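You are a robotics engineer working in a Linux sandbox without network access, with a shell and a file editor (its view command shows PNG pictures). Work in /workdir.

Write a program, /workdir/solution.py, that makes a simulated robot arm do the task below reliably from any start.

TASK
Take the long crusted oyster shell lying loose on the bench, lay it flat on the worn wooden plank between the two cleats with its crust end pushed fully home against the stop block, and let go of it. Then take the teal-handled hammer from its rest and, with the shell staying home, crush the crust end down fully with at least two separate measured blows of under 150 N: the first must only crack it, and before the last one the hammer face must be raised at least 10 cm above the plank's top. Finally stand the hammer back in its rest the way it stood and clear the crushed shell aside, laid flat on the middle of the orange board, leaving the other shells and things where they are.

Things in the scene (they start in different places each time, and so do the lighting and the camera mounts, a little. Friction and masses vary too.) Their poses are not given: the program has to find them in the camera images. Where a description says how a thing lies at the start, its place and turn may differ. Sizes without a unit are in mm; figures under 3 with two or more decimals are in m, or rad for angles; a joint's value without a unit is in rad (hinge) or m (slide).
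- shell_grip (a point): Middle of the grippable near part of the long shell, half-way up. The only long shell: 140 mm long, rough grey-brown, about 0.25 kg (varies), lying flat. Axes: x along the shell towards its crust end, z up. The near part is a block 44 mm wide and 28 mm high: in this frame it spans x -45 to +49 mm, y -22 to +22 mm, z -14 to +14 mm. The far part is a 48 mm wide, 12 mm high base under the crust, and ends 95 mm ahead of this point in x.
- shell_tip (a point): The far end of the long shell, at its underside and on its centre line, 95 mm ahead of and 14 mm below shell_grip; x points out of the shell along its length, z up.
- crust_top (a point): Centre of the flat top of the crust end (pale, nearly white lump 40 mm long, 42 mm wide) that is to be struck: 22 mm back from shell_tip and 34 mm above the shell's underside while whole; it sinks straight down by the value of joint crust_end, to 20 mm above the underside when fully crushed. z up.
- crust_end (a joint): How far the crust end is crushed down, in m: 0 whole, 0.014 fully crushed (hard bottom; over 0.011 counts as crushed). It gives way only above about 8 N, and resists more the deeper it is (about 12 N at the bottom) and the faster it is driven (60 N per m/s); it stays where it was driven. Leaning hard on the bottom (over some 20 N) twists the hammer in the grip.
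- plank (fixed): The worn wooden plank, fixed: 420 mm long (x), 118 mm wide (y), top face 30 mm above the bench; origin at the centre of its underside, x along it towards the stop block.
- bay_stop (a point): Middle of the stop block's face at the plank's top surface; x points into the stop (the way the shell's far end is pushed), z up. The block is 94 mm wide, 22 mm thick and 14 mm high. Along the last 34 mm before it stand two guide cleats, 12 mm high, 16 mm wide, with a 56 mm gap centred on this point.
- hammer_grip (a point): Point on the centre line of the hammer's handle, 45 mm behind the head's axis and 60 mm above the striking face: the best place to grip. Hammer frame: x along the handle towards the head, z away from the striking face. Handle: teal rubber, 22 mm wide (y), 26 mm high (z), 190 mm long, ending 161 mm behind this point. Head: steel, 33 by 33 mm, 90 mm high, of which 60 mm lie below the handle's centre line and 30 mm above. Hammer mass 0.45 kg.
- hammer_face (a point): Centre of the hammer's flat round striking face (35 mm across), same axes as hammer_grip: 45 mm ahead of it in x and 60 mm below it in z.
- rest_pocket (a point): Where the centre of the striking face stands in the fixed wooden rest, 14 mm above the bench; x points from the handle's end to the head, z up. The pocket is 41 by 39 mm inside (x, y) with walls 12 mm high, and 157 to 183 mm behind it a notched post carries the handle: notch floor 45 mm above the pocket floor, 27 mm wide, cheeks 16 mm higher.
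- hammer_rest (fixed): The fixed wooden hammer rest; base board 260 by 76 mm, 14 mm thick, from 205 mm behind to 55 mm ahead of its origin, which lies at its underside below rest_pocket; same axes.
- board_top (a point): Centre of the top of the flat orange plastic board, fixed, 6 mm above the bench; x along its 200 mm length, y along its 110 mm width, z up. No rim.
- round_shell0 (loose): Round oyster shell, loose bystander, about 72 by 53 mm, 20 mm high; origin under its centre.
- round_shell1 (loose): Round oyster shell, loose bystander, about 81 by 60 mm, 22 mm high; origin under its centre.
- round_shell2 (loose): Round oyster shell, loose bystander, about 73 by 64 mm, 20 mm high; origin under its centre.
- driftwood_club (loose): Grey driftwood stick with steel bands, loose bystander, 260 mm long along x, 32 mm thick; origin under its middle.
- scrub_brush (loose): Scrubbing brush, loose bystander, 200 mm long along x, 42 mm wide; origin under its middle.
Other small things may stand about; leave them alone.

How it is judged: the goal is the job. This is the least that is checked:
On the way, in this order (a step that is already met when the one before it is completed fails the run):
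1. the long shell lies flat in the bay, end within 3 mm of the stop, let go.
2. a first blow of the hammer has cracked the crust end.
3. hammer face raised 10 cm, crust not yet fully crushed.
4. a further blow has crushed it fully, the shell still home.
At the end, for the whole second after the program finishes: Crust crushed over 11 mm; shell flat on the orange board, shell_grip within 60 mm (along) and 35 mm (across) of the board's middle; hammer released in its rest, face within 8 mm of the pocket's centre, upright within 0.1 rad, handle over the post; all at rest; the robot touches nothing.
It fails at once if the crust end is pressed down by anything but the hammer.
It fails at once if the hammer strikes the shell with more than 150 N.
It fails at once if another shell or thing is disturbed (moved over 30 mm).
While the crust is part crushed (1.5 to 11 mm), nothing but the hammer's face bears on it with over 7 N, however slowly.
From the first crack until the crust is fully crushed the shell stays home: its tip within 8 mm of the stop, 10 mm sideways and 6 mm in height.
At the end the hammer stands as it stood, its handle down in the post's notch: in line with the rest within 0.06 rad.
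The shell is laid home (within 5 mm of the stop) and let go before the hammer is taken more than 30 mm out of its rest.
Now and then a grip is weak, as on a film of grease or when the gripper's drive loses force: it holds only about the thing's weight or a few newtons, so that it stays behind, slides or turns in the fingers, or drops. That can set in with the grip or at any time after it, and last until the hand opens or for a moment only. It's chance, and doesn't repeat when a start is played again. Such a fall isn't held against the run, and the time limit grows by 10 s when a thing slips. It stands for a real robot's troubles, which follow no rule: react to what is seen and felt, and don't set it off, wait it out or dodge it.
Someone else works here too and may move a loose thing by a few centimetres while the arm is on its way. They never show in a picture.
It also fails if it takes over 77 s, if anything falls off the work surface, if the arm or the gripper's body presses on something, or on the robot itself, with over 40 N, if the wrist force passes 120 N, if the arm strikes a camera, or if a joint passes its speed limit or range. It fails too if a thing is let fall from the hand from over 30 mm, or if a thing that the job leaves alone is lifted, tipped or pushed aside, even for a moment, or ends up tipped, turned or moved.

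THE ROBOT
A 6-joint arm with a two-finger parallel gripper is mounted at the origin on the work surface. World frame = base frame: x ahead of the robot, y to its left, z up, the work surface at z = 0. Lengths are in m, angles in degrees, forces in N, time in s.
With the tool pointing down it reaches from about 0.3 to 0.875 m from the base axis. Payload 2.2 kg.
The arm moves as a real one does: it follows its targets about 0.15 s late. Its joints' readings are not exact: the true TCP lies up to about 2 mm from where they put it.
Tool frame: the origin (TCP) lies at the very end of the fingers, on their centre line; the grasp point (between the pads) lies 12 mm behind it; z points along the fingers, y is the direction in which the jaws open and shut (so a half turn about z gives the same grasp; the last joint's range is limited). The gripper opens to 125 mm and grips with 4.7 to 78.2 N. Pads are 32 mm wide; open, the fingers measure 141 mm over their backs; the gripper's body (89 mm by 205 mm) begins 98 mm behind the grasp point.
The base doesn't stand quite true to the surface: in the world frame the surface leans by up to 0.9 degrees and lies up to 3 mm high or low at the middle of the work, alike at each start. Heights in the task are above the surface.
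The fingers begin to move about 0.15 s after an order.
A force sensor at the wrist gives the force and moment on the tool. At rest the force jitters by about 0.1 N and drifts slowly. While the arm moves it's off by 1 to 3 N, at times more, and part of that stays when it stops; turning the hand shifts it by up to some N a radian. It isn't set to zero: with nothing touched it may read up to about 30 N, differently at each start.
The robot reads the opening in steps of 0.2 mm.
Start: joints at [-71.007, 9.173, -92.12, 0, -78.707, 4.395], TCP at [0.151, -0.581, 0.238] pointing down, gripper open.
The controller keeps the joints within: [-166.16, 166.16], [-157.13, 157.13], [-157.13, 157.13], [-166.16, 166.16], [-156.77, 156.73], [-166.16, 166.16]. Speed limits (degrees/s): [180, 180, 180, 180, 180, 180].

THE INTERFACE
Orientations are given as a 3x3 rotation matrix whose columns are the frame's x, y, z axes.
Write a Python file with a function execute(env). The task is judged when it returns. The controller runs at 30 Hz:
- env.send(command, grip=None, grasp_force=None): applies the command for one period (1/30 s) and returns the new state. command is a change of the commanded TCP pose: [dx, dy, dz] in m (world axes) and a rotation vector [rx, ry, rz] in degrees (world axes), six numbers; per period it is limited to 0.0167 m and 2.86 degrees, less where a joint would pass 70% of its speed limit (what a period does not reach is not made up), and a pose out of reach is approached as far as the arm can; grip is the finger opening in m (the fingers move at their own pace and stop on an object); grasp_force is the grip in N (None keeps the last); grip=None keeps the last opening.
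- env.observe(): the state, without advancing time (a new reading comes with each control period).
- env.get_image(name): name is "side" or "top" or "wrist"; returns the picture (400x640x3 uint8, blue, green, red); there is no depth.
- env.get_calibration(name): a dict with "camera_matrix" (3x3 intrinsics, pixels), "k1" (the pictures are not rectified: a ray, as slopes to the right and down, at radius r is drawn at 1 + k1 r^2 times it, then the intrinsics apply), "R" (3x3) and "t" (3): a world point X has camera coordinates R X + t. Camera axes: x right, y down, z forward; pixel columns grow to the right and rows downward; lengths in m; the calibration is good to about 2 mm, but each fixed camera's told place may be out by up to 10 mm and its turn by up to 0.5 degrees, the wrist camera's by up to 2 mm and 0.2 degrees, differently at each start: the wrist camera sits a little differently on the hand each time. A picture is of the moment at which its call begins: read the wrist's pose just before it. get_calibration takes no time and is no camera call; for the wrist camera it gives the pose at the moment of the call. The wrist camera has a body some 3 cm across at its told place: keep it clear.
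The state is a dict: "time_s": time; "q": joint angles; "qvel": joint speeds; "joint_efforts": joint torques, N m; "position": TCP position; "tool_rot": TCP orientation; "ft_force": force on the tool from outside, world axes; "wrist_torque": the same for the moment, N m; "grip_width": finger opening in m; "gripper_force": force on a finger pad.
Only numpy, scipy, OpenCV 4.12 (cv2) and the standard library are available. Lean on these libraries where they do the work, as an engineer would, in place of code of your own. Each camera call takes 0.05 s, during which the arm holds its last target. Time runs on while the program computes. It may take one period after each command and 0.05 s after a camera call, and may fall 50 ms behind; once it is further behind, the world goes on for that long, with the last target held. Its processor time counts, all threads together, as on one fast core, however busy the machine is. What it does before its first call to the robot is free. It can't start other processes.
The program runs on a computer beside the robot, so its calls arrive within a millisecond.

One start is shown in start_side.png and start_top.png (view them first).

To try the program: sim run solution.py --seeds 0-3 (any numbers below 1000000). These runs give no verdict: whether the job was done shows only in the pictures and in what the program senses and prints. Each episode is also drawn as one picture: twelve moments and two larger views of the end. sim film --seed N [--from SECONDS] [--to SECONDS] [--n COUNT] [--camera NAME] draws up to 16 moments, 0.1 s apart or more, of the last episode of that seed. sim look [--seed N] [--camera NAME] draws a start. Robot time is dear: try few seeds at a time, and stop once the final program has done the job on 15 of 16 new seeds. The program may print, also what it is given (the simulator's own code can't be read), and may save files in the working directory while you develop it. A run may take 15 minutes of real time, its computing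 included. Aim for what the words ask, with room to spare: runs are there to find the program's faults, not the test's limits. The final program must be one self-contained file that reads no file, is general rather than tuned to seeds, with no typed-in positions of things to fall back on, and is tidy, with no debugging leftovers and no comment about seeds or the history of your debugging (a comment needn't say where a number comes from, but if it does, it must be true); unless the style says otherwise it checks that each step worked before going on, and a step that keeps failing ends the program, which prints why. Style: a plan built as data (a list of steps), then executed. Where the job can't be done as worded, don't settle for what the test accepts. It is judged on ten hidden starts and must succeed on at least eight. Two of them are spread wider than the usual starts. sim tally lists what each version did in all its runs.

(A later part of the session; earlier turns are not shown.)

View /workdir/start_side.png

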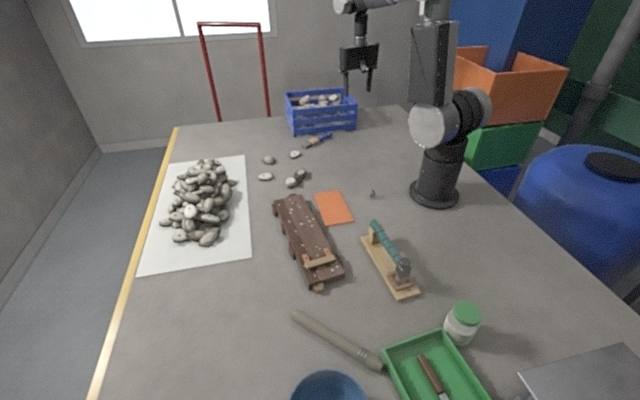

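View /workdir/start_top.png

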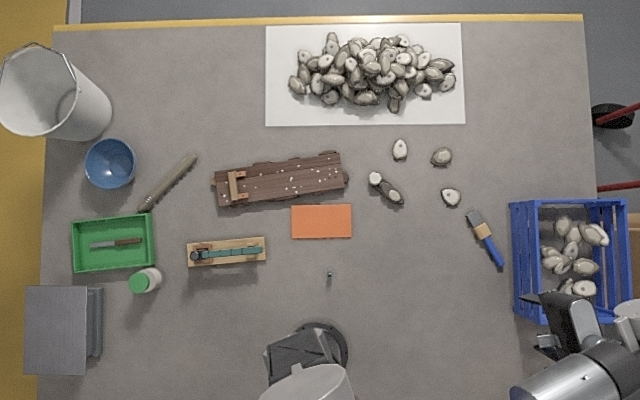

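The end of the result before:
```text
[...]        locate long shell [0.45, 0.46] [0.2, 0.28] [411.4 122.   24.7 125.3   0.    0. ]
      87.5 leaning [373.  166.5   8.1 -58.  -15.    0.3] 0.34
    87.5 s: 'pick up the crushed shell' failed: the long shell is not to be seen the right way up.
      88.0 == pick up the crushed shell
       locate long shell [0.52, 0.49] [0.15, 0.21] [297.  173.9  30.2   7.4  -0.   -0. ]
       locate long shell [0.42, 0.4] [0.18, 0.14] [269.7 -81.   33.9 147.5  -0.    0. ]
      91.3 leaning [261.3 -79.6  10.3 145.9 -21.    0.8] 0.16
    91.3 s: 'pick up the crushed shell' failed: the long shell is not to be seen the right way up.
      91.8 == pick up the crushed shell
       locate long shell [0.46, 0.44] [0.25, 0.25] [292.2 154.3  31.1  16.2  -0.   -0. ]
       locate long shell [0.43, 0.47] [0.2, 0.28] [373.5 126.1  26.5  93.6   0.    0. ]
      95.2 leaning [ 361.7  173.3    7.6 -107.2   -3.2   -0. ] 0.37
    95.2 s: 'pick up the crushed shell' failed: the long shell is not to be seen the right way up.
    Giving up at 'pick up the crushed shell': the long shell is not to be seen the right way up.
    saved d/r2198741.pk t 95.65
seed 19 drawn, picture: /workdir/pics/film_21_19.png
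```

```bash
cd /workdir; cat part2.py
```

```bash
cd /workdir; cat part1.py; cat dbg.py rec.py inj.py t8.py dv.py; sim tally
```

View /workdir/pics/film_21_19.png

```text


# ----------------------------------------------------------------------- arm

FAST, BRISK, SLOW = 0.45, 0.25, 0.1     # travel speeds, m/s
LONGEST_STEP = 16 * MM                  # per period
TURN_SPEED, TILT_SPEED = 80 * DEG, 40 * DEG
WRIST_SPEED = 115 * DEG                 # of the last joint
WRIST_RANGE = 158 * DEG                 # of the last joint, with a margin
FULL_GRIP, LIGHT_GRIP = 78.0, 4.7
START = pose(0.151, -0.581, 0.238, -75.4 * DEG)     # the arm's commanded pose at the start
FLIP = np.diag([1.0, -1.0, -1.0])
DOWN = np.array([0.0, 0.0, -1.0])


def wrist_angle(T):
    """The last joint's angle when the hand points down at pose T."""
    return wrap(np.arctan2(T[1, 3], T[0, 3]) - angles(T)[0])


def coordinates(T):
    """x, y, z, yaw and pitch of a hand pose, the yaw taken within the last joint's range."""
    return np.r_[T[:3, 3], np.arctan2(T[1, 3], T[0, 3]) - wrist_angle(T), angles(T)[1]]


class Arm:
    """Moves the hand frame: the tool frame turned over, so that z is up when the fingers point down."""

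    def __init__(self, env):
        self.env = env
        self.state = env.observe()
        self.target = START
        self.forces = deque([self.state["ft_force"]], maxlen=4)
        self.least_width = 0.0      # a narrower opening means that the load has gone

    @property
    def hand(self):
        T = pose(*self.state["position"])
        T[:3, :3] = self.state["tool_rot"] @ FLIP
        return T

    @property
    def width(self):
        return self.state["grip_width"]

    def force(self, samples=4):
        return np.mean(list(self.forces)[-samples:], axis=0)

    def tick(self, target=None, **gripper):
        """One control period towards `target`."""
        target = self.target if target is None else target
        turn = Rotation.from_matrix(target[:3, :3] @ self.target[:3, :3].T).as_rotvec(degrees=True)
        self.state = self.env.send(np.r_[target[:3, 3] - self.target[:3, 3], turn], **gripper)
        self.target = target
        self.forces.append(self.state["ft_force"])
        if self.width < self.least_width:
            self.least_width = 0.0
            raise StepFailed("the load fell out of the fingers")

    def wait(self, seconds):
        for _ in range(round(seconds * RATE)):
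            self.tick()

    def path(self, legs, ramp):
        """Targets, one per period, along straight (pose, speed) legs with rounded corners."""
        points = [coordinates(self.target)]
        for T, speed in legs:
            start, end = points[-1], coordinates(T)
            swing = np.arctan2(end[1], end[0]) - np.arctan2(start[1], start[0])
            seconds = max(np.linalg.norm(end[:3] - start[:3]) / speed,
                          np.linalg.norm((end[3:] - start[3:]) / (TURN_SPEED, TILT_SPEED)),
                          abs(end[3] - start[3] - 1.3 * swing) / WRIST_SPEED)
            points.extend(np.linspace(start, end, int(seconds * RATE) + 2)[1:])
        half = round(ramp * RATE / 2)
        window = np.hanning(2 * half + 3)[1:-1]
        padded = np.pad(points, ((half, half), (0, 0)), mode="edge")
        smooth = convolve1d(padded, window / window.sum(), axis=0, mode="nearest")
        return [pose(*point) for point in smooth[1:]]

    def move(self, *legs, ramp=0.4):
        for target in self.path(legs, ramp):
            self.tick(target)

    def travel(self, T, clearance, *by_way_of):
        """Go to T, crossing the bench no lower than `clearance`, and come to rest there."""
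        def aloft(point):
            return raised(point, max(0.0, clearance - point[2, 3]))

        self.move((aloft(self.target), BRISK), *((aloft(point), FAST) for point in (*by_way_of, T)),
                  (T, BRISK))
        self.wait(0.3)
        if separation(self.hand, T) > 5 * MM or np.abs(angles(relative(T, self.hand))).max() > 0.7 * DEG:
            DBG(None, 'resync', relative(T, self.hand))
            self.wait(0.4)          # the controller has cut some commands short: make them up
            self.target = self.hand
            self.move((T, SLOW))
            self.wait(0.3)

    def halt(self, direction):
        """Take back the distance by which the command is ahead of the hand."""
        lead = (self.target[:3, 3] - self.hand[:3, 3]) @ direction
        while lead > 0:
            self.tick(shifted(self.target, -min(lead, LONGEST_STEP) * direction))
            lead -= LONGEST_STEP

    def feel(self, direction, distance, speed, limit, zero=None):
        """Move straight on, but stop if something resists with `limit`.  True if it did."""
        zero = self.force() if zero is None else zero
        end = shifted(self.target, max(distance, 0.0) * direction)

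        def resistance():
            return (zero - self.force(2)) @ direction

        for _ in range(3):
            for target in self.path([(end, speed)], 0.2) + [end] * 4:
                self.tick(target)
                if resistance() > limit:
                    break
            else:
                return False
            self.halt(direction)
            self.wait(0.1)
            if resistance() > limit / 3:    # else the sensor was only shaken by the motion
                break
        return True

    def lower(self, height):
        """Let the load down, expecting it to land at hand height `height`.  Returns how early it did."""
        zero = self.force()
        if not self.feel(DOWN, self.target[2, 3] - height - 3 * MM, 0.05, 5, zero):
            self.feel(DOWN, 10 * MM, 0.015, 3.5, zero)
        DBG(None, 'landed', round((self.hand[2, 3] - height) * 1e3, 1))
        return self.hand[2, 3] - height

    def set_fingers(self, width, force=None):
        self.least_width = 0.0
        self.tick(grip=width, grasp_force=force)

    def work_fingers(self, width, force=None):
        """Open or close the fingers and wait until they stop."""
        self.set_fingers(width, force)
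        self.wait(0.25)
        for _ in range(RATE):
            before = self.width
            self.tick()
            if abs(self.width - before) < 0.5 * MM:
                break

    def look(self, camera="wrist"):
        self.state = self.env.observe()
        return View(camera, self.env.get_calibration(camera), self.env.get_image(camera))


# ----------------------------------------------------------------------- job

HALF_TURN = pose(yaw=np.pi)
WORK_MIDDLE, WORK_REACH = (0.51, 0.0), (0.25, 0.56)     # the stretch of bench that is searched

# How far x, y, z, yaw, pitch and roll may be off when a fit begins.
UNITS = np.array([MM, MM, MM, DEG, DEG, DEG])
LYING = UNITS * (10, 10, 8, 5, 0.7, 0.7)
LEANING = UNITS * (10, 10, 15, 5, 10, 3)
NUDGED = UNITS * (4, 4, 0.3, 0.2, 0.1, 0.1)
HELD = UNITS * (5, 2, 5, 0.3, 5, 0.2)

SHELL_TIP = pose(95 * MM, 0, -14 * MM)
CRUST_MIDDLE = pose(73 * MM, 0, 20 * MM)
HAMMER_FACE = pose(45 * MM, 0, -60 * MM)
HAMMER_TOE = pose(62.5 * MM, 0, -60 * MM)       # the front edge of the face

ENTRY_HEIGHT = 30 * MM      # the arm sways as it sets off; from here it is steady before a tight fit
BLOW_SPEED = 0.18
CRACK_DEPTH, CRUSH_DEPTH = 5.5 * MM, 14.5 * MM
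ARM_GIVE = 2.5 * MM         # the arm stops this far short under the crust's resistance
CRUST_FORCE = 6.0           # a little less than the crust resists with
BOTTOM_FORCE = 15.0         # more than the crust resists with
BLOW_LIMIT = 18.0           # less than twists the hammer in the grip


@dataclass
class Thing:
    """A loose thing that the hand takes."""
    shape: Shape
    grasp: np.ndarray               # the hand's pose in the thing's frame
    width: float                    # between the pads
    opening: float                  # of the fingers as they come down on it
    weight: float
    landmark: tuple                 # its most telling point, seen from above
    working_end: np.ndarray         # the point that has to be placed exactly
    play: float                     # if that point moves further in the hand, the thing has slipped
    pose: np.ndarray = None         # where it was last seen or put
    in_hand: np.ndarray = None      # its pose in the hand's frame while it is held
    landing: float = None           # the hand's height when the held thing rests on what is below
    upset: bool = False             # it may not lie level
    lost: bool = False              # it may lie well away from `pose`

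    def hand_for(self, T):
        """The hand pose that brings the held thing to pose T."""
        return T @ inv(self.in_hand)


def require(condition, complaint):
    if not condition:
        raise StepFailed(complaint)


def best_fit(fits):
    return max(fits, key=lambda fit: fit.support)


def locate(view, shape, near, reach, turn, cell=3 * MM, either_way=False):
    """Find a shape that lies about level within `reach` and `turn` of the pose `near`."""
    step = (8 if either_way else 3) * DEG
    yaws = angles(near)[0] + step * np.arange(-round(turn / step), round(turn / step) + 1)
    matches = [view.search(shape, near[:3, 3], reach, yaws + flip, cell)
               for flip in ((0, np.pi) if either_way else (0,))]
    fits = [view.fit(shape, T, LYING) for T, score in matches if score > 0.35]
    DBG(None, "locate", shape.name, [round(s, 2) for _, s in matches], [round(float(f.support), 2) for f in fits], *[f.pose for f in fits[:1]])
    require(fits, f"the wrist camera does not show the {shape.name}")
    return best_fit(fits)


def fit_leaning(view, thing, near):
    """Fit a thing of unknown height and pitch, starting from poses that all keep its landmark in place."""
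    pivot = pose(*thing.landmark)
    starts = [view.slid(near @ pivot @ pose(pitch=pitch * DEG) @ inv(pivot), thing.landmark, nearer * MM)
              for pitch in (-20, -12, -4, 4, 12, 20) for nearer in (-15, 0, 15)]
    best = best_fit(view.fit(thing.shape, start, LEANING, (14, 6, 2)) for start in starts)
    return view.fit(thing.shape, best.pose, LEANING, (4, 2))


class Job:
    """What is known of the scene, and the actions that the plan is made of."""

    def __init__(self, env):
        self.arm = Arm(env)
        self.shell = Thing(SHELL, grasp=pose(20 * MM, 0, -8 * MM), width=44 * MM, opening=68 * MM,
                           weight=2.5, landmark=(30 * MM, 0, 17 * MM), working_end=SHELL_TIP, play=11 * MM)
        self.hammer = Thing(HAMMER, grasp=pose(6 * MM, 0, -22 * MM), width=22 * MM, opening=50 * MM,
                            weight=4.4, landmark=(45 * MM, 0, 28 * MM), working_end=HAMMER_FACE, play=4.3 * MM)
        self.bay = self.rest = self.board = None
        self.cracked = self.crushed = False
        self.struck = False         # some blow has met resistance
        self.extra_depth = 0.0      # added to the blows when one has fallen short

    # Looking

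    def survey(self):
        view = self.arm.look("top")

        def find(shape, height, step, cell):
            T, score = view.search(shape, (*WORK_MIDDLE, height), WORK_REACH,
                                   np.arange(0, 360, step) * DEG, cell)
            DBG(self, shape.name, round(score, 2), T)
            require(score > 0.45, f"the top camera does not show the {shape.name}")
            return T

        self.bay = find(PLANK, 30 * MM, 5, 8 * MM)
        self.board = find(BOARD, 6 * MM, 8, 10 * MM)
        self.hammer.pose = find(FAR_HAMMER, 74 * MM, 6, 6 * MM)
        self.shell.pose = find(FAR_SHELL, 14 * MM, 10, 4 * MM)
        if self.board[:3, 0] @ self.bay[:3, 0] < 0:
            self.board = self.board @ HALF_TURN

    def measure_fixture(self, shape, rough, viewpoint, cell):
        self.arm.travel(rough @ viewpoint, 0.15)
        fit = locate(self.arm.look(), shape, rough, 45 * MM, 6 * DEG, cell)
        require(fit.support > 0.5, f"the wrist camera does not show the {shape.name} clearly")
        return level(fit.pose)

    def measure_board(self):
        self.board = self.measure_fixture(BOARD, self.board, pose(-15 * MM, 0, 210 * MM), 5 * MM)

    def measure_bay(self):
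        self.bay = self.measure_fixture(BAY, self.bay, pose(-55 * MM, 0, 120 * MM), 3 * MM)

    def see(self, thing, reach):
        """Measure a loose thing's pose from where the hand is.  Returns the picture."""
        view = self.arm.look()
        thing.lost = True
        fit = locate(view, thing.shape, thing.pose, reach, 24 * DEG, either_way=True)
        if thing.upset:
            leaning = fit_leaning(view, thing, fit.pose)
            DBG(self, "leaning", leaning.pose, round(leaning.support, 2))
            if leaning.support > fit.support + 0.05 and abs(angles(leaning.pose)[1]) > 6 * DEG:
                fit = leaning
        require(fit.support > 0.6, f"the {thing.shape.name} is not to be seen the right way up")
        thing.pose, thing.lost = fit.pose, False
        return view

    def hover_over(self, thing):
        """Find a loose thing and stop above it.  Returns the picture taken there."""
        arm = self.arm
        arm.set_fingers(thing.opening)
        if thing.lost:
            x, y, _ = thing.pose[:3, 3]
            arm.travel(pose(x, y, 0.26, angles(arm.target)[0]) @ pose(-10 * MM), 0.2)
            near = pose(x, y, (self.bay[2, 3] + self.board[2, 3]) / 2 - thing.working_end[2, 3])
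            thing.pose = locate(arm.look(), thing.shape, near, 0.15, 90 * DEG, 5 * MM, either_way=True).pose
        arm.travel(raised(level(self.grasp_pose(thing)), 125 * MM), 0.15)
        return self.see(thing, 60 * MM)

    def check_grip(self, thing):
        """Fail if the held thing has slid or turned in the fingers.

        Returns the picture, and how far off the working end is seen to be.
        """
        view = self.arm.look()
        expected = self.arm.hand @ thing.in_hand
        fit = view.fit(thing.shape, expected, HELD)
        offset = ((fit.pose - expected) @ thing.working_end)[:3, 3]
        DBG(self, "grip", thing.shape.name, offset * 1e3, round(fit.support, 2), relative(self.arm.hand, fit.pose), round(self.arm.width * 1e3, 1), round(self.arm.state["gripper_force"]))
        require(fit.support > 0.4 and np.linalg.norm(offset) < thing.play,
                f"the {thing.shape.name} has slipped in the fingers")
        return view, offset

    # Taking and leaving things

    def grasp_pose(self, thing):
        """The camera goes on the crust's or the head's side unless the last joint forbids it."""
        yaw, pitch, _ = angles(thing.pose)
        T = pose(*thing.pose[:3, 3], yaw, pitch if abs(pitch) > 2 * DEG else 0) @ thing.grasp
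        return T if abs(wrist_angle(T)) < WRIST_RANGE else T @ HALF_TURN

    def take(self, thing):
        """From above the thing: look once more, grip it, and lift it just enough to feel its weight."""
        arm, name = self.arm, thing.shape.name
        grasp = self.grasp_pose(thing)
        arm.travel(raised(grasp, 42 * MM), 0.0, raised(grasp, 80 * MM))
        fit = arm.look().fit(thing.shape, thing.pose, LYING)
        DBG(self, "near", relative(thing.pose, fit.pose), round(fit.support, 2))
        require(fit.support > 0.45 and np.linalg.norm((fit.pose - thing.pose)[:2, 3]) < 6 * MM,
< truncated lines 333-364 >
...ing, shape, fixture):
        """Line the held thing up on a fixture just below and let it down.  Returns how early it landed."""
        arm = self.arm
        view, offset = self.check_grip(thing)
        fit = view.fit(shape, fixture, NUDGED, (6, 2))
        DBG(self, "again", relative(fixture, fit.pose), round(fit.support, 2))
        if fit.support > 0.55:
            offset -= (fit.pose - fixture)[:3, 3]
        arm.move((shifted(arm.target, -offset * (1, 1, 0)), SLOW), ramp=0.15)
        return arm.lower(thing.landing)

    def let_go(self, thing):
        if thing.in_hand is not None:
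            thing.pose, thing.in_hand = self.arm.hand @ thing.in_hand, None
        self.arm.work_fingers(thing.opening)

    def holds(self, thing):
        return thing.in_hand is not None and self.arm.width > thing.width - 8 * MM

    def flatten(self, thing):
        """A thing that has landed on one end turns flat when it is let down in a light grip."""
        self.arm.work_fingers(0.0, LIGHT_GRIP)
        self.arm.feel(DOWN, self.arm.target[2, 3] - thing.landing, 0.03, 10)

    def put_down(self, thing):
        """After a failure: let a held thing down on what is below it, and open the hand."""
        arm = self.arm
        arm.least_width = 0.0
        thing.upset = True
        if self.holds(thing):
            arm.feel(DOWN, arm.target[2, 3] - thing.landing, 0.04, 4)
            if arm.hand[2, 3] > thing.landing + 4 * MM:
                self.flatten(thing)
        elif thing.in_hand is not None:
            thing.lost = True
        self.let_go(thing)

    # The shell

    def pick_shell(self):
        self.hover_over(self.shell)
        self.take(self.shell)

    def put_shell_down(self):
        self.put_down(self.shell)

    def seat_shell(self):
        shell, arm = self.shell, self.arm
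        home = shell.hand_for(self.bay @ inv(SHELL_TIP))
        if shell.in_hand[0, 0] < 0:
            # The bay was measured with the hand the other way round, so the camera's
            # sideways error, which shows as the shell's offset in the hand, changes sign.
            home = home @ pose(y=2 * shell.in_hand[1, 3])
        shell.landing = home[2, 3]
        ahead = self.bay[:3, 0]
        # The last stretch runs along the plank, well clear of the hammer in its rest.
        run_in = np.clip((home - arm.target)[:3, 3] @ ahead, 10 * MM, 200 * MM)
        arm.travel(raised(shifted(home, -10 * MM * ahead), ENTRY_HEIGHT), home[2, 3] + ENTRY_HEIGHT,
                   shifted(home, -run_in * ahead))
        early = self.lower_into(shell, BAY, self.bay)
        require(early < 10 * MM, "the shell did not come down flat between the cleats")
        if early > 4 * MM:
            self.flatten(shell)
            arm.work_fingers(0.0, FULL_GRIP)
        arm.move((raised(arm.target, 1 * MM), SLOW), ramp=0.1)
        arm.wait(0.25)
        arm.feel(ahead, 20 * MM, 0.02, 6)
        DBG(self, "stop", relative(home, arm.hand), arm.force().round(1))
        self.let_go(shell)

    def look_back(self, thing, frame):
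        """Rise from a thing just let go; returns its pose in `frame`."""
        viewpoint = raised(level(self.grasp_pose(thing)), 115 * MM)
        self.arm.travel(viewpoint, viewpoint[2, 3])
        self.see(thing, 25 * MM)
        DBG(self, "look back", relative(frame, thing.pose), relative(frame, thing.pose @ thing.working_end))
        return relative(frame, thing.pose)

    def check_shell_home(self):
        x, y, z = (self.look_back(self.shell, self.bay) @ SHELL_TIP)[:3, 3]
        require(x > -2.3 * MM and abs(y) < 6 * MM and abs(z) < 7 * MM, "the shell is not home")
        print(f"The shell is home, {max(-x, 0) / MM:.1f} mm from the stop.")

    def lay_shell(self):
        shell, arm = self.shell, self.arm
        spot = shell.hand_for(self.board @ pose(-20 * MM, 0, 14 * MM))
        shell.landing = spot[2, 3]
        ahead = self.bay[:3, 0]
        run_out = np.clip((arm.target - spot)[:3, 3] @ ahead, 0, 200 * MM)
        clearance = spot[2, 3] + self.bay[2, 3] - self.board[2, 3] + 22 * MM
        arm.travel(raised(spot, 18 * MM), clearance, shifted(arm.target, -run_out * ahead))
        self.check_grip(shell)
        require(arm.lower(spot[2, 3]) < 12 * MM, "the shell did not come down flat on the board")
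        self.let_go(shell)

    def check_shell_on_board(self):
        place = self.look_back(self.shell, self.board)
        require(np.all(np.abs(place[:3, 3] - (0, 0, 14 * MM)) < (40 * MM, 20 * MM, 10 * MM))
                and abs(angles(place)[1]) < 4 * DEG, "the shell is not flat on the middle of the board")

    # The hammer

    def pick_hammer(self):
        hammer = self.hammer
        view = self.hover_over(hammer)
        if self.rest is None:
            fit = view.fit(REST, level(hammer.pose) @ HAMMER_FACE, LYING)
            DBG(self, "rest", fit.pose, round(fit.support, 2), relative(fit.pose, hammer.pose @ HAMMER_FACE))
            require(fit.support > 0.55, "the hammer's rest is not to be seen")
            self.rest = level(fit.pose)
        if separation(self.rest, hammer.pose @ HAMMER_FACE) < 7 * MM:
            hammer.pose[2, 3] = self.rest[2, 3] - HAMMER_FACE[2, 3]     # the rest gives the better height
            hammer.upset = False
        self.take(hammer)

    def put_hammer_down(self):
        self.put_down(self.hammer)

    def striking_pose(self):
        """The hand pose in which the hammer's face just touches the whole crust."""
        return self.hammer.hand_for(self.bay @ inv(SHELL_TIP) @ CRUST_MIDDLE @ inv(HAMMER_FACE))

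    def crust_depth(self):
        return (self.striking_pose() - self.arm.hand)[2, 3]

    def aim_hammer(self):
        """Stop just short of the crust, where the camera sees it past the hammer's head."""
        touch = self.striking_pose()
        self.arm.travel(touch @ pose(-45 * MM, 0, 28 * MM), touch[2, 3] + 28 * MM)
        self.check_grip(self.hammer)

    def check_crust_home(self):
        fit = self.arm.look().fit(CRUST, self.shell.pose, NUDGED, (10, 5, 2))
        tip = relative(self.bay, fit.pose @ SHELL_TIP)
        DBG(self, "crust", tip, round(fit.support, 2))
        require(fit.support > 0.25 and np.abs(tip[:2, 3]).max() < 7 * MM, "the shell has left its place")

    def gauge_face(self):
        """Check the grip on the hammer, and take the face's height from the picture."""
        _, offset = self.check_grip(self.hammer)
        self.hammer.in_hand = raised(self.hammer.in_hand, offset[2])

    def strike(self, lift, depth):
        """One blow from `lift` above the whole crust to `depth` into it.

        Returns the force sensor's reading before the blow, and the load at its end.
        """
        arm = self.arm
        arm.travel(raised(self.striking_pose(), lift), 0.0)
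        self.gauge_face()
        require(-self.crust_depth() > lift - 8 * MM, "the hammer did not rise far enough")
        zero = arm.force()
        # The run-up is smooth; the stroke is then cut off at full speed.
        end = raised(self.striking_pose(), -depth - ARM_GIVE - self.extra_depth)
        run_up = arm.path([(raised(end, -50 * MM), BLOW_SPEED)], 0.4)
        for target in [T for T in run_up if T[2, 3] > end[2, 3]] + [end] * 9:
            arm.tick(target)
            load = (arm.force(1) - zero)[2]
            if load > BLOW_LIMIT:
                arm.halt(DOWN)
                break
        self.struck |= load > CRUST_FORCE
        DBG(self, "load", round(load, 1), round(self.crust_depth() * 1e3, 1))
        return zero, load

    def crack(self):
        self.strike(45 * MM, CRACK_DEPTH)
        self.gauge_face()
        if not self.struck:
            self.extra_depth += 1.5 * MM
        require(self.struck and self.crust_depth() > 3 * MM, "the blow did not crack the crust")
        print(f"The crust is cracked by {self.crust_depth() / MM:.1f} mm.")
        self.cracked = True

    def crush(self):
        zero, load = self.strike(82 * MM, CRUSH_DEPTH)
        bottomed = load > BOTTOM_FORCE or self.arm.feel(DOWN, 4 * MM, 0.01, BOTTOM_FORCE, zero)
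        self.gauge_face()
        if not bottomed:
            self.extra_depth += 1.5 * MM
        require(bottomed and self.crust_depth() > 11.5 * MM, "the blow did not crush the crust fully")
        print(f"The crust is crushed by {self.crust_depth() / MM:.1f} mm, down to its hard bottom.")
        self.crushed = True
        self.shell.shape = CRUSHED_SHELL

    def stow_hammer(self):
        hammer, arm = self.hammer, self.arm
        seat = hammer.hand_for(self.rest @ inv(HAMMER_FACE))
        hammer.landing = seat[2, 3]
        arm.travel(raised(seat, ENTRY_HEIGHT), self.striking_pose()[2, 3] + 20 * MM)
        require(self.lower_into(hammer, REST, self.rest) < 5 * MM, "the hammer did not go into its rest")
        self.check_grip(hammer)
        self.let_go(hammer)

    def check_hammer_stowed(self):
        face = self.look_back(self.hammer, self.rest) @ HAMMER_FACE
        require(np.abs(face[:3, 3]).max() < 6 * MM and np.abs(angles(face)).max() < 2.5 * DEG,
                "the hammer does not stand in its rest as it stood")
        print(f"The hammer stands {np.linalg.norm(face[:3, 3]) / MM:.1f} mm from the pocket's centre.")

    def recover_hammer(self):
        """After a failure with the hammer in hand: keep it if the grip is sound, else set it down."""
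        hammer, arm = self.hammer, self.arm
        if self.holds(hammer):
            arm.travel(raised(arm.target, (self.striking_pose() - arm.target)[2, 3] + 35 * MM), 0.0)
            with suppress(StepFailed):
                self.check_grip(hammer)
                return
            self.roll_hammer_into_rest()
        self.put_down(hammer)

    def measure_hammer_in_hand(self):
        """Find the hammer again after it has swung about the grip."""
        hammer, hand, view = self.hammer, self.arm.hand, self.arm.look()
        pivot = pose(0, 0, -hammer.grasp[2, 3])
        fit = best_fit(view.fit(HAMMER_HEAD_DOWN if pitch > 10 else HAMMER,
                                hand @ pivot @ pose(pitch=pitch * DEG) @ pose(-hammer.grasp[0, 3]),
                                1.5 * HELD, (14, 6, 2))
                       for pitch in range(-24, 70, 12))
        DBG(self, "swung", relative(hand, fit.pose), round(fit.support, 2))
        require(fit.support > 0.3, "the hammer cannot be made out in the hand")
        x, y, z = relative(hand, fit.pose)[:3, 3]
        hammer.in_hand = pose(x, y, z, 0, angles(relative(hand, fit.pose))[1])

    def roll_hammer_into_rest(self):
        """Put a hammer that hangs head down into the pocket toe first, and turn the hand to level it."""
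        hammer, arm = self.hammer, self.arm

        def tipped(pitch):
            """The steeper the head, the further back its toe has to be to clear the pocket's wall."""
            ahead = (HAMMER_TOE - HAMMER_FACE)[0, 3] - 22 * MM * pitch
            return self.rest @ pose(ahead, pitch=pitch) @ inv(HAMMER_TOE)

        above = raised(tipped(0) @ hammer.grasp, 70 * MM)
        arm.travel(above, self.striking_pose()[2, 3] + 40 * MM)
        self.measure_hammer_in_hand()
        tilt = max(angles(hammer.in_hand)[1], 0.0)
        start = hammer.hand_for(tipped(tilt))
        arm.travel(raised(start, ENTRY_HEIGHT), 0.0)
        early = arm.lower(start[2, 3])
        DBG(self, "toe landed", round(early * 1e3, 1))
        arm.move(*((raised(hammer.hand_for(tipped(pitch)), early + 2 * MM), 0.07)
                   for pitch in np.linspace(tilt, 0, 6)))
        arm.wait(0.3)
        hammer.landing = hammer.hand_for(tipped(0))[2, 3] + min(early, 0.0) - 3 * MM


# ---------------------------------------------------------------------- plan

@dataclass
class Step:
    name: str
    action: Callable
    recover: Callable = None        # run after a failure
    back_to: str = None             # the step to go on from then; by default this one
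    skip: Callable = None           # true when the step is not needed (any more)
    tries: int = 4


PLAN = [
    Step("survey the bench", Job.survey),
    Step("measure the board", Job.measure_board),
    Step("measure the bay", Job.measure_bay),

    Step("pick up the shell", Job.pick_shell, Job.put_shell_down, tries=6),
    Step("seat the shell", Job.seat_shell, Job.put_shell_down, "pick up the shell"),
    Step("check that the shell is home", Job.check_shell_home, Job.put_shell_down, "pick up the shell"),

    Step("pick up the hammer", Job.pick_hammer, Job.put_hammer_down,
         skip=lambda job: job.holds(job.hammer), tries=6),
    Step("aim the hammer", Job.aim_hammer, Job.recover_hammer, "pick up the hammer",
         skip=lambda job: job.crushed),
    Step("check that the shell is still home", Job.check_crust_home, Job.stow_hammer, "pick up the shell",
         skip=lambda job: job.cracked),
    Step("crack the crust", Job.crack, Job.recover_hammer, "pick up the hammer",
         skip=lambda job: job.cracked),
    Step("crush the crust", Job.crush, Job.recover_hammer, "pick up the hammer",
         skip=lambda job: job.crushed),
    Step("stand the hammer in its rest", Job.stow_hammer, Job.recover_hammer, "pick up the hammer"),
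    Step("check the hammer", Job.check_hammer_stowed, Job.put_hammer_down, "pick up the hammer"),

    Step("pick up the crushed shell", Job.pick_shell, Job.put_shell_down, tries=6),
    Step("lay the shell on the board", Job.lay_shell, Job.put_shell_down, "pick up the crushed shell"),
    Step("check the shell on the board", Job.check_shell_on_board, Job.put_shell_down,
         "pick up the crushed shell"),
]


def recover(job, step):
    """Run a step's recovery.  If that fails too, only a thing that has fallen can be gone on with."""
    try:
        if step.recover:
            step.recover(job)
    except StepFailed as failure:
        print(f"Recovering from '{step.name}' failed: {failure}.")
        for thing in (job.shell, job.hammer):
            if thing.in_hand is not None and not job.holds(thing):
                job.put_down(thing)
        return not (job.holds(job.shell) or job.holds(job.hammer))
    return True


def execute(env):
    job = Job(env)
    names = [step.name for step in PLAN]
    failures = Counter()
    index = 0
    while index < len(PLAN):
        step = PLAN[index]
        try:
            if not (step.skip and step.skip(job)):
                DBG(job, "==", step.name)
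                step.action(job)
            index += 1
        except StepFailed as failure:
            failures[step.name] += 1
            print(f"{job.arm.state['time_s']:.1f} s: '{step.name}' failed: {failure}.")
            if not recover(job, step) or failures[step.name] >= step.tries:
                print(f"Giving up at '{step.name}': {failure}.")
                return
            index = names.index(step.back_to or step.name)
    print(f"Job done after {job.arm.state['time_s']:.1f} s.")
```

```text
"""Crush the crust end of the long oyster shell with the hammer, then tidy up.

The job is the list PLAN at the end of this file; execute() runs it.  Things are
found roughly by template matching and exactly by fitting their outlines to the
wrist camera's pictures.  Contacts are felt with the wrist force sensor.

Lengths are in m and angles in rad, except in the shape tables, which are in mm.
A pose is a 4x4 matrix.
"""
from collections import Counter, deque
from contextlib import suppress
from dataclasses import dataclass, field
from typing import Callable

import cv2
import numpy as np
from numpy.linalg import inv
from scipy.ndimage import convolve1d, gaussian_filter1d
from scipy.optimize import least_squares
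from scipy.spatial.transform import Rotation

cv2.setNumThreads(1)

MM = 1e-3
DEG = np.pi / 180
RATE = 30


class StepFailed(Exception):
    """A step did not work; the message says why."""


# ------------------------------------------------------------------ geometry

def pose(x=0.0, y=0.0, z=0.0, yaw=0.0, pitch=0.0, roll=0.0):
    T = np.eye(4)
    T[:3, :3] = Rotation.from_euler("ZYX", [yaw, pitch, roll]).as_matrix()
    T[:3, 3] = x, y, z
    return T


def angles(T):
    """Yaw, pitch and roll of a pose."""
    return Rotation.from_matrix(T[:3, :3]).as_euler("ZYX")


def apply(T, points):
    return np.asarray(points) @ T[:3, :3].T + T[:3, 3]


def relative(frame, T):
    return inv(frame) @ T


def level(T):
    return pose(*T[:3, 3], angles(T)[0])


def raised(T, height):
    return pose(z=height) @ T


def shifted(T, offset):
    return pose(*offset) @ T


def separation(A, B):
    return np.linalg.norm(A[:3, 3] - B[:3, 3])


def wrap(angle):
    return (angle + np.pi) % (2 * np.pi) - np.pi


# -------------------------------------------------------------------- shapes

# Weights on blue, green and red that make a part brighter than what is round it.
GREY = (0.33, 0.34, 0.33)
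WARM = (-1.0, 0.0, 1.0)
WOOD = (-0.5, 0.75, 0.75)
RED = (0.0, 0.0, 1.0)
TEAL = (0.0, 1.0, -1.0)
NOT_TEAL = (0.0, -1.0, 1.0)
STEEL = (0.0, 0.0, -1.0)
DARK = (-0.33, -0.34, -0.33)


def box(x0, x1, y0, y1):
    return [(x0, y0), (x1, y0), (x1, y1), (x0, y1)]


def outline(corners, z, colour, sides=None, spacing=2.0):
    """Sample an anticlockwise polygon: rows of point, outward normal and colour."""
    corners = np.array(corners, float)
    rows = []
    for i in range(len(corners)) if sides is None else sides:
        start, along = corners[i], corners[(i + 1) % len(corners)] - corners[i]
        length = np.linalg.norm(along)
        normal = along[1] / length, -along[0] / length, 0
        count = max(2, int(length / spacing))
        for share in (np.arange(count) + 1) / (count + 1):
            rows.append([*np.r_[start + along * share, z] * MM, *normal, *colour])
    return np.array(rows)


@dataclass
class Part:
    """A template: polygons painted in order, each with its brightness over the background."""
    colour: tuple
    height: float
    margin: float           # how much background is included round the polygons
    patches: list
    floor: float = None     # everything dimmer than this counts alike


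@dataclass
class Shape:
    """How a thing looks from above, in its own frame."""
    name: str
    parts: list
    edges: list = field(default_factory=list)


CRUST_TOP = [(55.5, 3.2), (56.5, -13.7), (71.0, -20.7), (81.9, -17.5), (90.4, -12.1),
             (93.9, 2.3), (81.9, 16.4), (71.6, 19.0), (62.3, 14.0)]
SHELL_SPOT = [(-30.9, 4.6), (-30.5, -3.5), (-15.8, -12.1), (-1.1, -10.4), (8.8, -5.4),
              (9.8, 3.5), (6.7, 9.4), (-1.0, 16.2), (-15.0, 17.5), (-25.9, 13.1)]
SHELL_BODY = [(-45, 0), (-33, -14), (-5, -21), (25, -16), (43, 0), (25, 17), (-5, 21), (-33, 16)]
STOP, CLEATS = box(0, 22, -47, 47), [box(-34, 0, 28, 44), box(-34, 0, -44, -28)]
HANDLE = box(-161, 28.5, -10.5, 10.5)
HEAD_CAP = [(45 + 15.8 * np.cos(a), 15 * np.sin(a)) for a in np.arange(0, 360, 15) * DEG]
HANDLE_SEAMS = [box(x - 0.8, x + 0.8, -10, 10) for x in (4.4, -30.6, -65.6, -100.6)]
REST_BASE, BOARD_TOP = box(-205, 55, -38, 38), box(-100, 100, -55, 55)


def shell_shape(crust_height):
    return Shape("long shell",
                 [Part(GREY, 14, 0, [(SHELL_BODY, -40), (SHELL_SPOT, 25)]),
                  Part(GREY, crust_height - 3, 8, [(CRUST_TOP, 90)])],
                 [outline(SHELL_SPOT, 14, GREY), outline(CRUST_TOP, crust_height, GREY)])


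# Frames: shell_grip, bay_stop, hammer_grip, rest_pocket and board_top.
SHELL, CRUSHED_SHELL = shell_shape(20), shell_shape(6)
CRUST = Shape("crust", [], SHELL.edges[1:])
PLANK = Shape("plank", [Part(WARM, 0, 15, [(box(-355, 65, -59, 59), 25), (STOP, 55),
                                           (CLEATS[0], 65), (CLEATS[1], 65)])])
BAY = Shape("bay", [Part(WOOD, 13, 10, [(STOP, 50), (CLEATS[0], 50), (CLEATS[1], 50)])],
            [outline(STOP, 14, WOOD, (0, 1, 2)), outline(box(0, 22, -26, 26), 14, WOOD, (3,)),
             *(outline(cleat, 12, WOOD, (0, 2, 3), 1.5) for cleat in CLEATS)])
HANDLE_EDGES = [outline(HANDLE, 11, TEAL, (0, 2), 4), outline(HANDLE, 11, TEAL, (3,)),
                *(outline(seam, 13, DARK, (1, 3), 3) for seam in HANDLE_SEAMS)]
HAMMER = Shape("hammer",
               [Part(TEAL, 10, 10, [(HANDLE, 60)]),
                Part(TEAL, 22, 0, [(box(5, 29, -9, 9), 50), (box(29, 55, -9, 9), 0)], floor=10)],
               [*HANDLE_EDGES, outline(box(52, 61.3, -15, 15), 13, STEEL, (0, 1, 2)),
                outline(HEAD_CAP, 28, STEEL, (4, 5, 6, 7, 16, 17, 18, 19)),
                outline(HEAD_CAP, 28, NOT_TEAL, (10, 11, 12, 13))])
HAMMER_HEAD_DOWN = Shape("hammer", [], [*HANDLE_EDGES, outline(box(0, 27.5, -8, 8), 12, TEAL, (1,), 1.5),
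                                        outline(HEAD_CAP, 28, STEEL, range(-7, 7))])
REST = Shape("hammer rest", [],
             [outline(REST_BASE, -2, RED, (0, 2), 5), outline(REST_BASE, -2, RED, (1,))])
BOARD = Shape("orange board", [Part(WARM, 0, 20, [(BOARD_TOP, 120)])],
              [outline(BOARD_TOP, 0, WARM, None, 6)])

# From afar, one more part tells the two ends apart: a paler crust, a darker head.
FAR_SHELL = Shape("long shell", [*SHELL.parts, Part(
    GREY, 17, 0, [(box(8, 48, -9, 9), -50), (box(-22, 0, -5, 9), 25), (box(63, 85, -11, 9), 70)])])
FAR_HAMMER = Shape("hammer", [HAMMER.parts[0], Part(
    GREY, 15, 0, [(box(-155, 20, -6, 6), 40), (box(32, 58, -12, 12), 0)])])


# -------------------------------------------------------------------- vision

def draw_part(part, middle, scale, radius, fine=4):
    """A part's template and the weight of each of its pixels."""
    size = 2 * radius + 1
    paint, cover = np.zeros((2, size * fine, size * fine), np.float32)
    for polygon, brightness in part.patches:
        corners = np.int32(np.round(((polygon - middle) * scale + radius + 0.5) * fine - 0.5))
        cv2.fillPoly(paint, [corners], brightness)
        cv2.fillPoly(cover, [corners], 1)
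        cv2.polylines(cover, [corners], True, 1, max(1, int(2 * part.margin * scale * fine)))
    return [cv2.resize(a, (size, size), interpolation=cv2.INTER_AREA) for a in (paint * cover, cover)]


def correlate(plan, paint, cover, yaw):
    """Weighted normalised correlation with a turned template; faint patterns score low."""
    turn = cv2.getRotationMatrix2D((len(paint) // 2,) * 2, -yaw / DEG, 1)
    template, weight = (cv2.warpAffine(a, turn, paint.shape) for a in (paint, cover))
    template = template / np.maximum(weight, 1e-3) - template.sum() / weight.sum()
    match, total, energy = (cv2.matchTemplate(a, kernel, cv2.TM_CCORR) for a, kernel in
                            ((plan, template * weight), (plan, weight), (plan ** 2, weight)))
    contrast = np.maximum(energy - total ** 2 / weight.sum(), 0)
    wanted = (template ** 2 * weight).sum()
    return match / np.sqrt((contrast + 0.1 * wanted) * wanted)


@dataclass
class Fit:
    pose: np.ndarray
    support: float      # share of the visible outline that lies on an edge in the picture


class View:
    """One picture with its calibration."""
    WRIST_ROWS = 318    # the gripper's body fills the wrist picture below this row

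    def __init__(self, name, calibration, image):
        self.K, self.k1 = np.array(calibration["camera_matrix"]), calibration["k1"]
        self.R, self.t = np.array(calibration["R"]), np.array(calibration["t"])
        self.image = image[:self.WRIST_ROWS if name == "wrist" else None].astype(np.float32)

    def project(self, points):
        camera = points @ self.R.T + self.t
        slope = np.clip(camera[..., :2] / np.maximum(camera[..., 2:], MM), -1.1, 1.1)
        slope = slope * (1 + self.k1 * (slope ** 2).sum(-1, keepdims=True))
        return slope * self.K.diagonal()[:2] + self.K[:2, 2]

    def slid(self, T, point, distance):
        """T moved towards the camera along the line of sight to its `point`."""
        sight = -self.R.T @ self.t - apply(T, point)
        return shifted(T, distance * sight / np.linalg.norm(sight))

    def inside(self, pixels):
        return ((pixels >= 1) & (pixels <= np.array(self.image.shape[1::-1]) - 2)).all(-1)

    def search(self, shape, centre, reach, yaws, cell):
        """Best match of a level shape within `reach` (x, y) of `centre`: pose and score.

        The picture is redrawn as a plan with pixels of size `cell`.  The score is
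        the geometric mean of the parts' normalised correlations with it.
        """
        corners = np.vstack([polygon for part in shape.parts for polygon, _ in part.patches])
        middle = (corners.min(0) + corners.max(0)) / 2
        scale = MM / cell
        extent = np.linalg.norm(corners - middle, axis=1).max() + max(p.margin for p in shape.parts)
        radius = int(extent * scale) + 1
        half = np.int32(np.broadcast_to(reach, 2) / cell + np.linalg.norm(middle) * scale) + radius
        xs, ys = (centre[i] + cell * np.arange(-half[i], half[i] + 1) for i in (0, 1))

        layers = []
        for part in shape.parts:
            plane = np.stack(np.broadcast_arrays(xs, ys[:, None], centre[2] + part.height * MM), -1)
            pixels = self.project(plane).astype(np.float32)
            channel = cv2.GaussianBlur(self.image @ np.float32(part.colour), (0, 0), 0.7)
            channel -= np.median(channel[::4, ::4])
            if part.floor is not None:
                channel = np.maximum(channel - part.floor, 0)
            layers.append((cv2.remap(channel, pixels, None, cv2.INTER_LINEAR),
                           *draw_part(part, middle, scale, radius)))

        best = None, -np.inf
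        for yaw in yaws:
            scores = [np.maximum(correlate(*layer, yaw), 0) for layer in layers]
            score = np.prod(scores, axis=0) ** (1 / len(layers))
            _, peak, _, (column, row) = cv2.minMaxLoc(score)
            if peak > best[1]:
                spot = pose(xs[column + radius], ys[row + radius], centre[2], yaw)
                best = spot @ pose(*-middle * MM), peak
        return best

    def find_edges(self, edges, T, reach):
        """Look `reach` pixels either side of an outline for the edges it stands for."""
        points = apply(T, edges[:, :3])
        pixels = self.project(points)
        along = np.cross((0, 0, 1), edges[:, 3:6]) @ T[:3, :3].T
        tangent = self.project(points + along * MM) - pixels
        normal = tangent[:, ::-1] * (-1, 1) / (np.linalg.norm(tangent, axis=1, keepdims=True) + 1e-9)
        steps = np.arange(-reach - 2, reach + 2.1, 0.5)
        probes = (pixels[:, None] + steps[:, None] * normal[:, None]).astype(np.float32)
        colours = cv2.remap(self.image, probes, None, cv2.INTER_LINEAR, borderMode=cv2.BORDER_REPLICATE)
        profile = np.einsum("nkc,nc->nk", colours, edges[:, 6:])
        fall = -2 * gaussian_filter1d(profile, 1.5, axis=1, order=1, mode="nearest")
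        peak = 3 + np.argmax((fall * np.exp(-0.5 * (steps / reach) ** 2))[:, 3:-3], axis=1)
        before, top, after = (fall[np.arange(len(peak)), peak + i] for i in (-1, 0, 1))
        shift = np.clip((after - before) / (2 * np.maximum(2 * top - before - after, 1e-6)), -1, 1)
        offset = steps[peak] + shift / 2
        visible = self.inside(pixels + 2 * normal) & self.inside(pixels - 2 * normal)
        return pixels + offset[:, None] * normal, normal, offset, visible, visible & (top > 3)

    def fit(self, shape, guess, spread, reaches=(8, 4, 2)):
        """Fit a shape's outline.  `spread` is how far x, y, z, yaw, pitch, roll may be off."""
        edges = np.vstack(shape.edges)
        change = np.zeros(6)        # in units of the spread
        for reach in reaches:
            target, normal, _, _, found = self.find_edges(edges, guess @ pose(*change * spread), reach)

            def error(change):
                pixels = self.project(apply(guess @ pose(*change * spread), edges[found, :3]))
                return ((pixels - target[found]) * normal[found]).sum(1) / (reach / 4)

            def misfit(trial):
                """Linearised errors under a Cauchy loss, and the pull back to the guess."""
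                errors = start + slopes @ (trial - change)
                return np.r_[0.3 * np.sign(errors) * np.sqrt(np.log1p(errors ** 2)), trial]

            start = error(change)
            slopes = np.column_stack([(error(change + step) - start) / 0.01 for step in 0.01 * np.eye(6)])
            change = least_squares(misfit, change, method="lm", xtol=1e-3, ftol=1e-3).x
        T = guess @ pose(*change * spread)
        _, _, offset, visible, found = self.find_edges(edges, T, 3)
        return Fit(T, np.sum(found & (np.abs(offset) < 1)) / max(visible.sum(), len(edges) / 4))

def DBG(job, *a):
    np.set_printoptions(suppress=True, linewidth=200, precision=1)
    print(" ", round(job.arm.state["time_s"], 1) if job else "", *(np.r_[x[:3, 3] * 1e3, angles(x) / DEG] if np.shape(x) == (4, 4) else x for x in a))

_execute=execute
def execute(env):
    import pickle,time,traceback
    class W:
        log=[];ims=[]
        def send(s,c,**k):
            st=env.send(c,**k);s.log.append((np.array(c),k,st));return st
        def observe(s):return env.observe()
        def get_calibration(s,n):s.c=env.get_calibration(n);s.st=env.observe();return s.c
        def get_image(s,n):
            im=env.get_image(n);s.ims.append((n,s.c,im,s.st));return im
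    w=W()
    try:_execute(w)
    except Exception:print(traceback.format_exc())
    f=f'd/r{int(time.time()*10)%10**7}.pk';print('saved',f,'t',env.observe()['time_s'])
    pickle.dump((w.log,w.ims),open(f,'wb'))

_tick=Arm.tick
_st={'q':{}, 'n':0}
_cnt=Counter()
def _tick2(arm,target=None,**g):
    _st['n']+=1
    if _st['n'] in _st['q']:g={**g,**_st['q'].pop(_st['n'])}
    if _st.get('weak') and g.get('grasp_force')==FULL_GRIP:g['grasp_force']=4.7;_st['weak']=False
    _tick(arm,target,**g)
Arm.tick=_tick2
def _wrap(s):
    f=s.action
    def g(job):
        _cnt[s.name]+=1;k=(s.name,_cnt[s.name]);n=_st['n']
        if k in FAULTS:
            kind,at=FAULTS[k]
            if kind=='weakgrip':_st['weak']=True
            if kind=='weak':_st['q'][n+at]=dict(grasp_force=4.7)
            if kind=='drop':_st['q'][n+at]=dict(grip=.056);_st['q'][n+at+6]=dict(grip=0.)
        f(job)
    s.action=g
for _s in PLAN:_wrap(_s)
import pickle,numpy as np,part1 as S,time,sys
from part1 import *
from dv import *
FLIP=np.diag([1.,-1,-1])
def H(st):
    T=pose(*st['position']);T[:3,:3]=st['tool_rot']@FLIP;return T
L,I=pickle.load(open(sys.argv[1],'rb'));a,b,step=map(float,sys.argv[2:5]);ts=list(map(float,sys.argv[5:]))
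for c,k,st in L[::int(step)]:
    if a<st['time_s']<b:print(round(st['time_s'],2),P(S,H(st)),st['ft_force'],st['wrist_torque']*100,round(st['grip_width']*1e3,1),round(st['gripper_force'],1),st['q'][5].round())
ims=[]
for t in ts:
    n,c,im,st=min(I,key=lambda x:abs(x[3]['time_s']-t));ims.append(show(S,View(n,c,im),[],str(round(st['time_s'],1)))[:,400:880])
if ims:grid(ims,4)
import cv2,numpy as np
np.set_printoptions(suppress=True,precision=1,linewidth=200)
def show(S,v,fits,txt=''):
    im=cv2.resize(v.image.astype('u1'),None,fx=2,fy=2,interpolation=cv2.INTER_CUBIC)
    for sh,T in fits:
        P=np.vstack(sh.edges)[:,:3] if sh.edges else np.vstack([S.outline(p,q.height,(0,0,0),None,8)[:,:3] for q in sh.parts for p,_ in q.patches])
        for u in v.project(S.apply(T,P)):cv2.circle(im,tuple(np.int32((u*2+.5)*8)),6,(0,0,255),-1,cv2.LINE_AA,3)
    cv2.putText(im,txt,(440,20),0,.6,(0,255,255),2)
    return im
def P(S,T):return np.r_[T[:3,3]*1e3,S.angles(T)/S.DEG]
def grid(ims,n,f='m.png'):
    ims=ims+[ims[0]*0]*(-len(ims)%n);cv2.imwrite(f,np.vstack([np.hstack(ims[i:i+n]) for i in range(0,len(ims),n)]))
versions 1-2: 2 runs
version 3, dev.py: 1 runs, on seeds 1; peak wrist force 19 N, highest fall 0 mm, largest shift of a thing to be left alone 0 mm
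version 4, dev.py: 3 runs, on seeds 2-4; peak wrist force 14 N, highest fall 0 mm, largest shift of a thing to be left alone 0 mm
version 5, dev.py: 1 runs, on seeds 3; peak wrist force 7 N, highest fall 0 mm, largest shift of a thing to be left alone 0 mm
version 6, dev.py: 1 runs, on seeds 0; peak wrist force 10 N, highest fall 0 mm, largest shift of a thing to be left alone 0 mm
version 7, dev.py: 1 runs, on seeds 5; peak wrist force 20 N, highest fall 44 mm, largest shift of a thing to be left alone 0 mm
version 8, dev.py: 1 runs, on seeds 5; peak wrist force 8 N, highest fall 36 mm, largest shift of a thing to be left alone 0 mm
version 9, dev.py: 1 runs, on seeds 6; peak wrist force 11 N, highest fall 38 mm, largest shift of a thing to be left alone 0 mm
version 10, dev.py: 6 runs, on seeds 10-15; peak wrist force 14 N, highest fall 0 mm, largest shift of a thing to be left alone 0 mm
version 11, dev.py: 1 runs, on seeds 16; peak wrist force 22 N, highest fall 0 mm, largest shift of a thing to be left alone 0 mm
version 12, dev2.py: 1 runs, on seeds 17; peak wrist force 18 N, highest fall 0 mm, largest shift of a thing to be left alone 0 mm
version 13, dev.py: 1 runs, on seeds 18; peak wrist force 12 N, highest fall 0 mm, largest shift of a thing to be left alone 0 mm
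version 14, dev2.py: 1 runs, on seeds 19; peak wrist force 22 N, highest fall 18 mm, largest shift of a thing to be left alone 0 mm
The program as it stands hasn't run.
```

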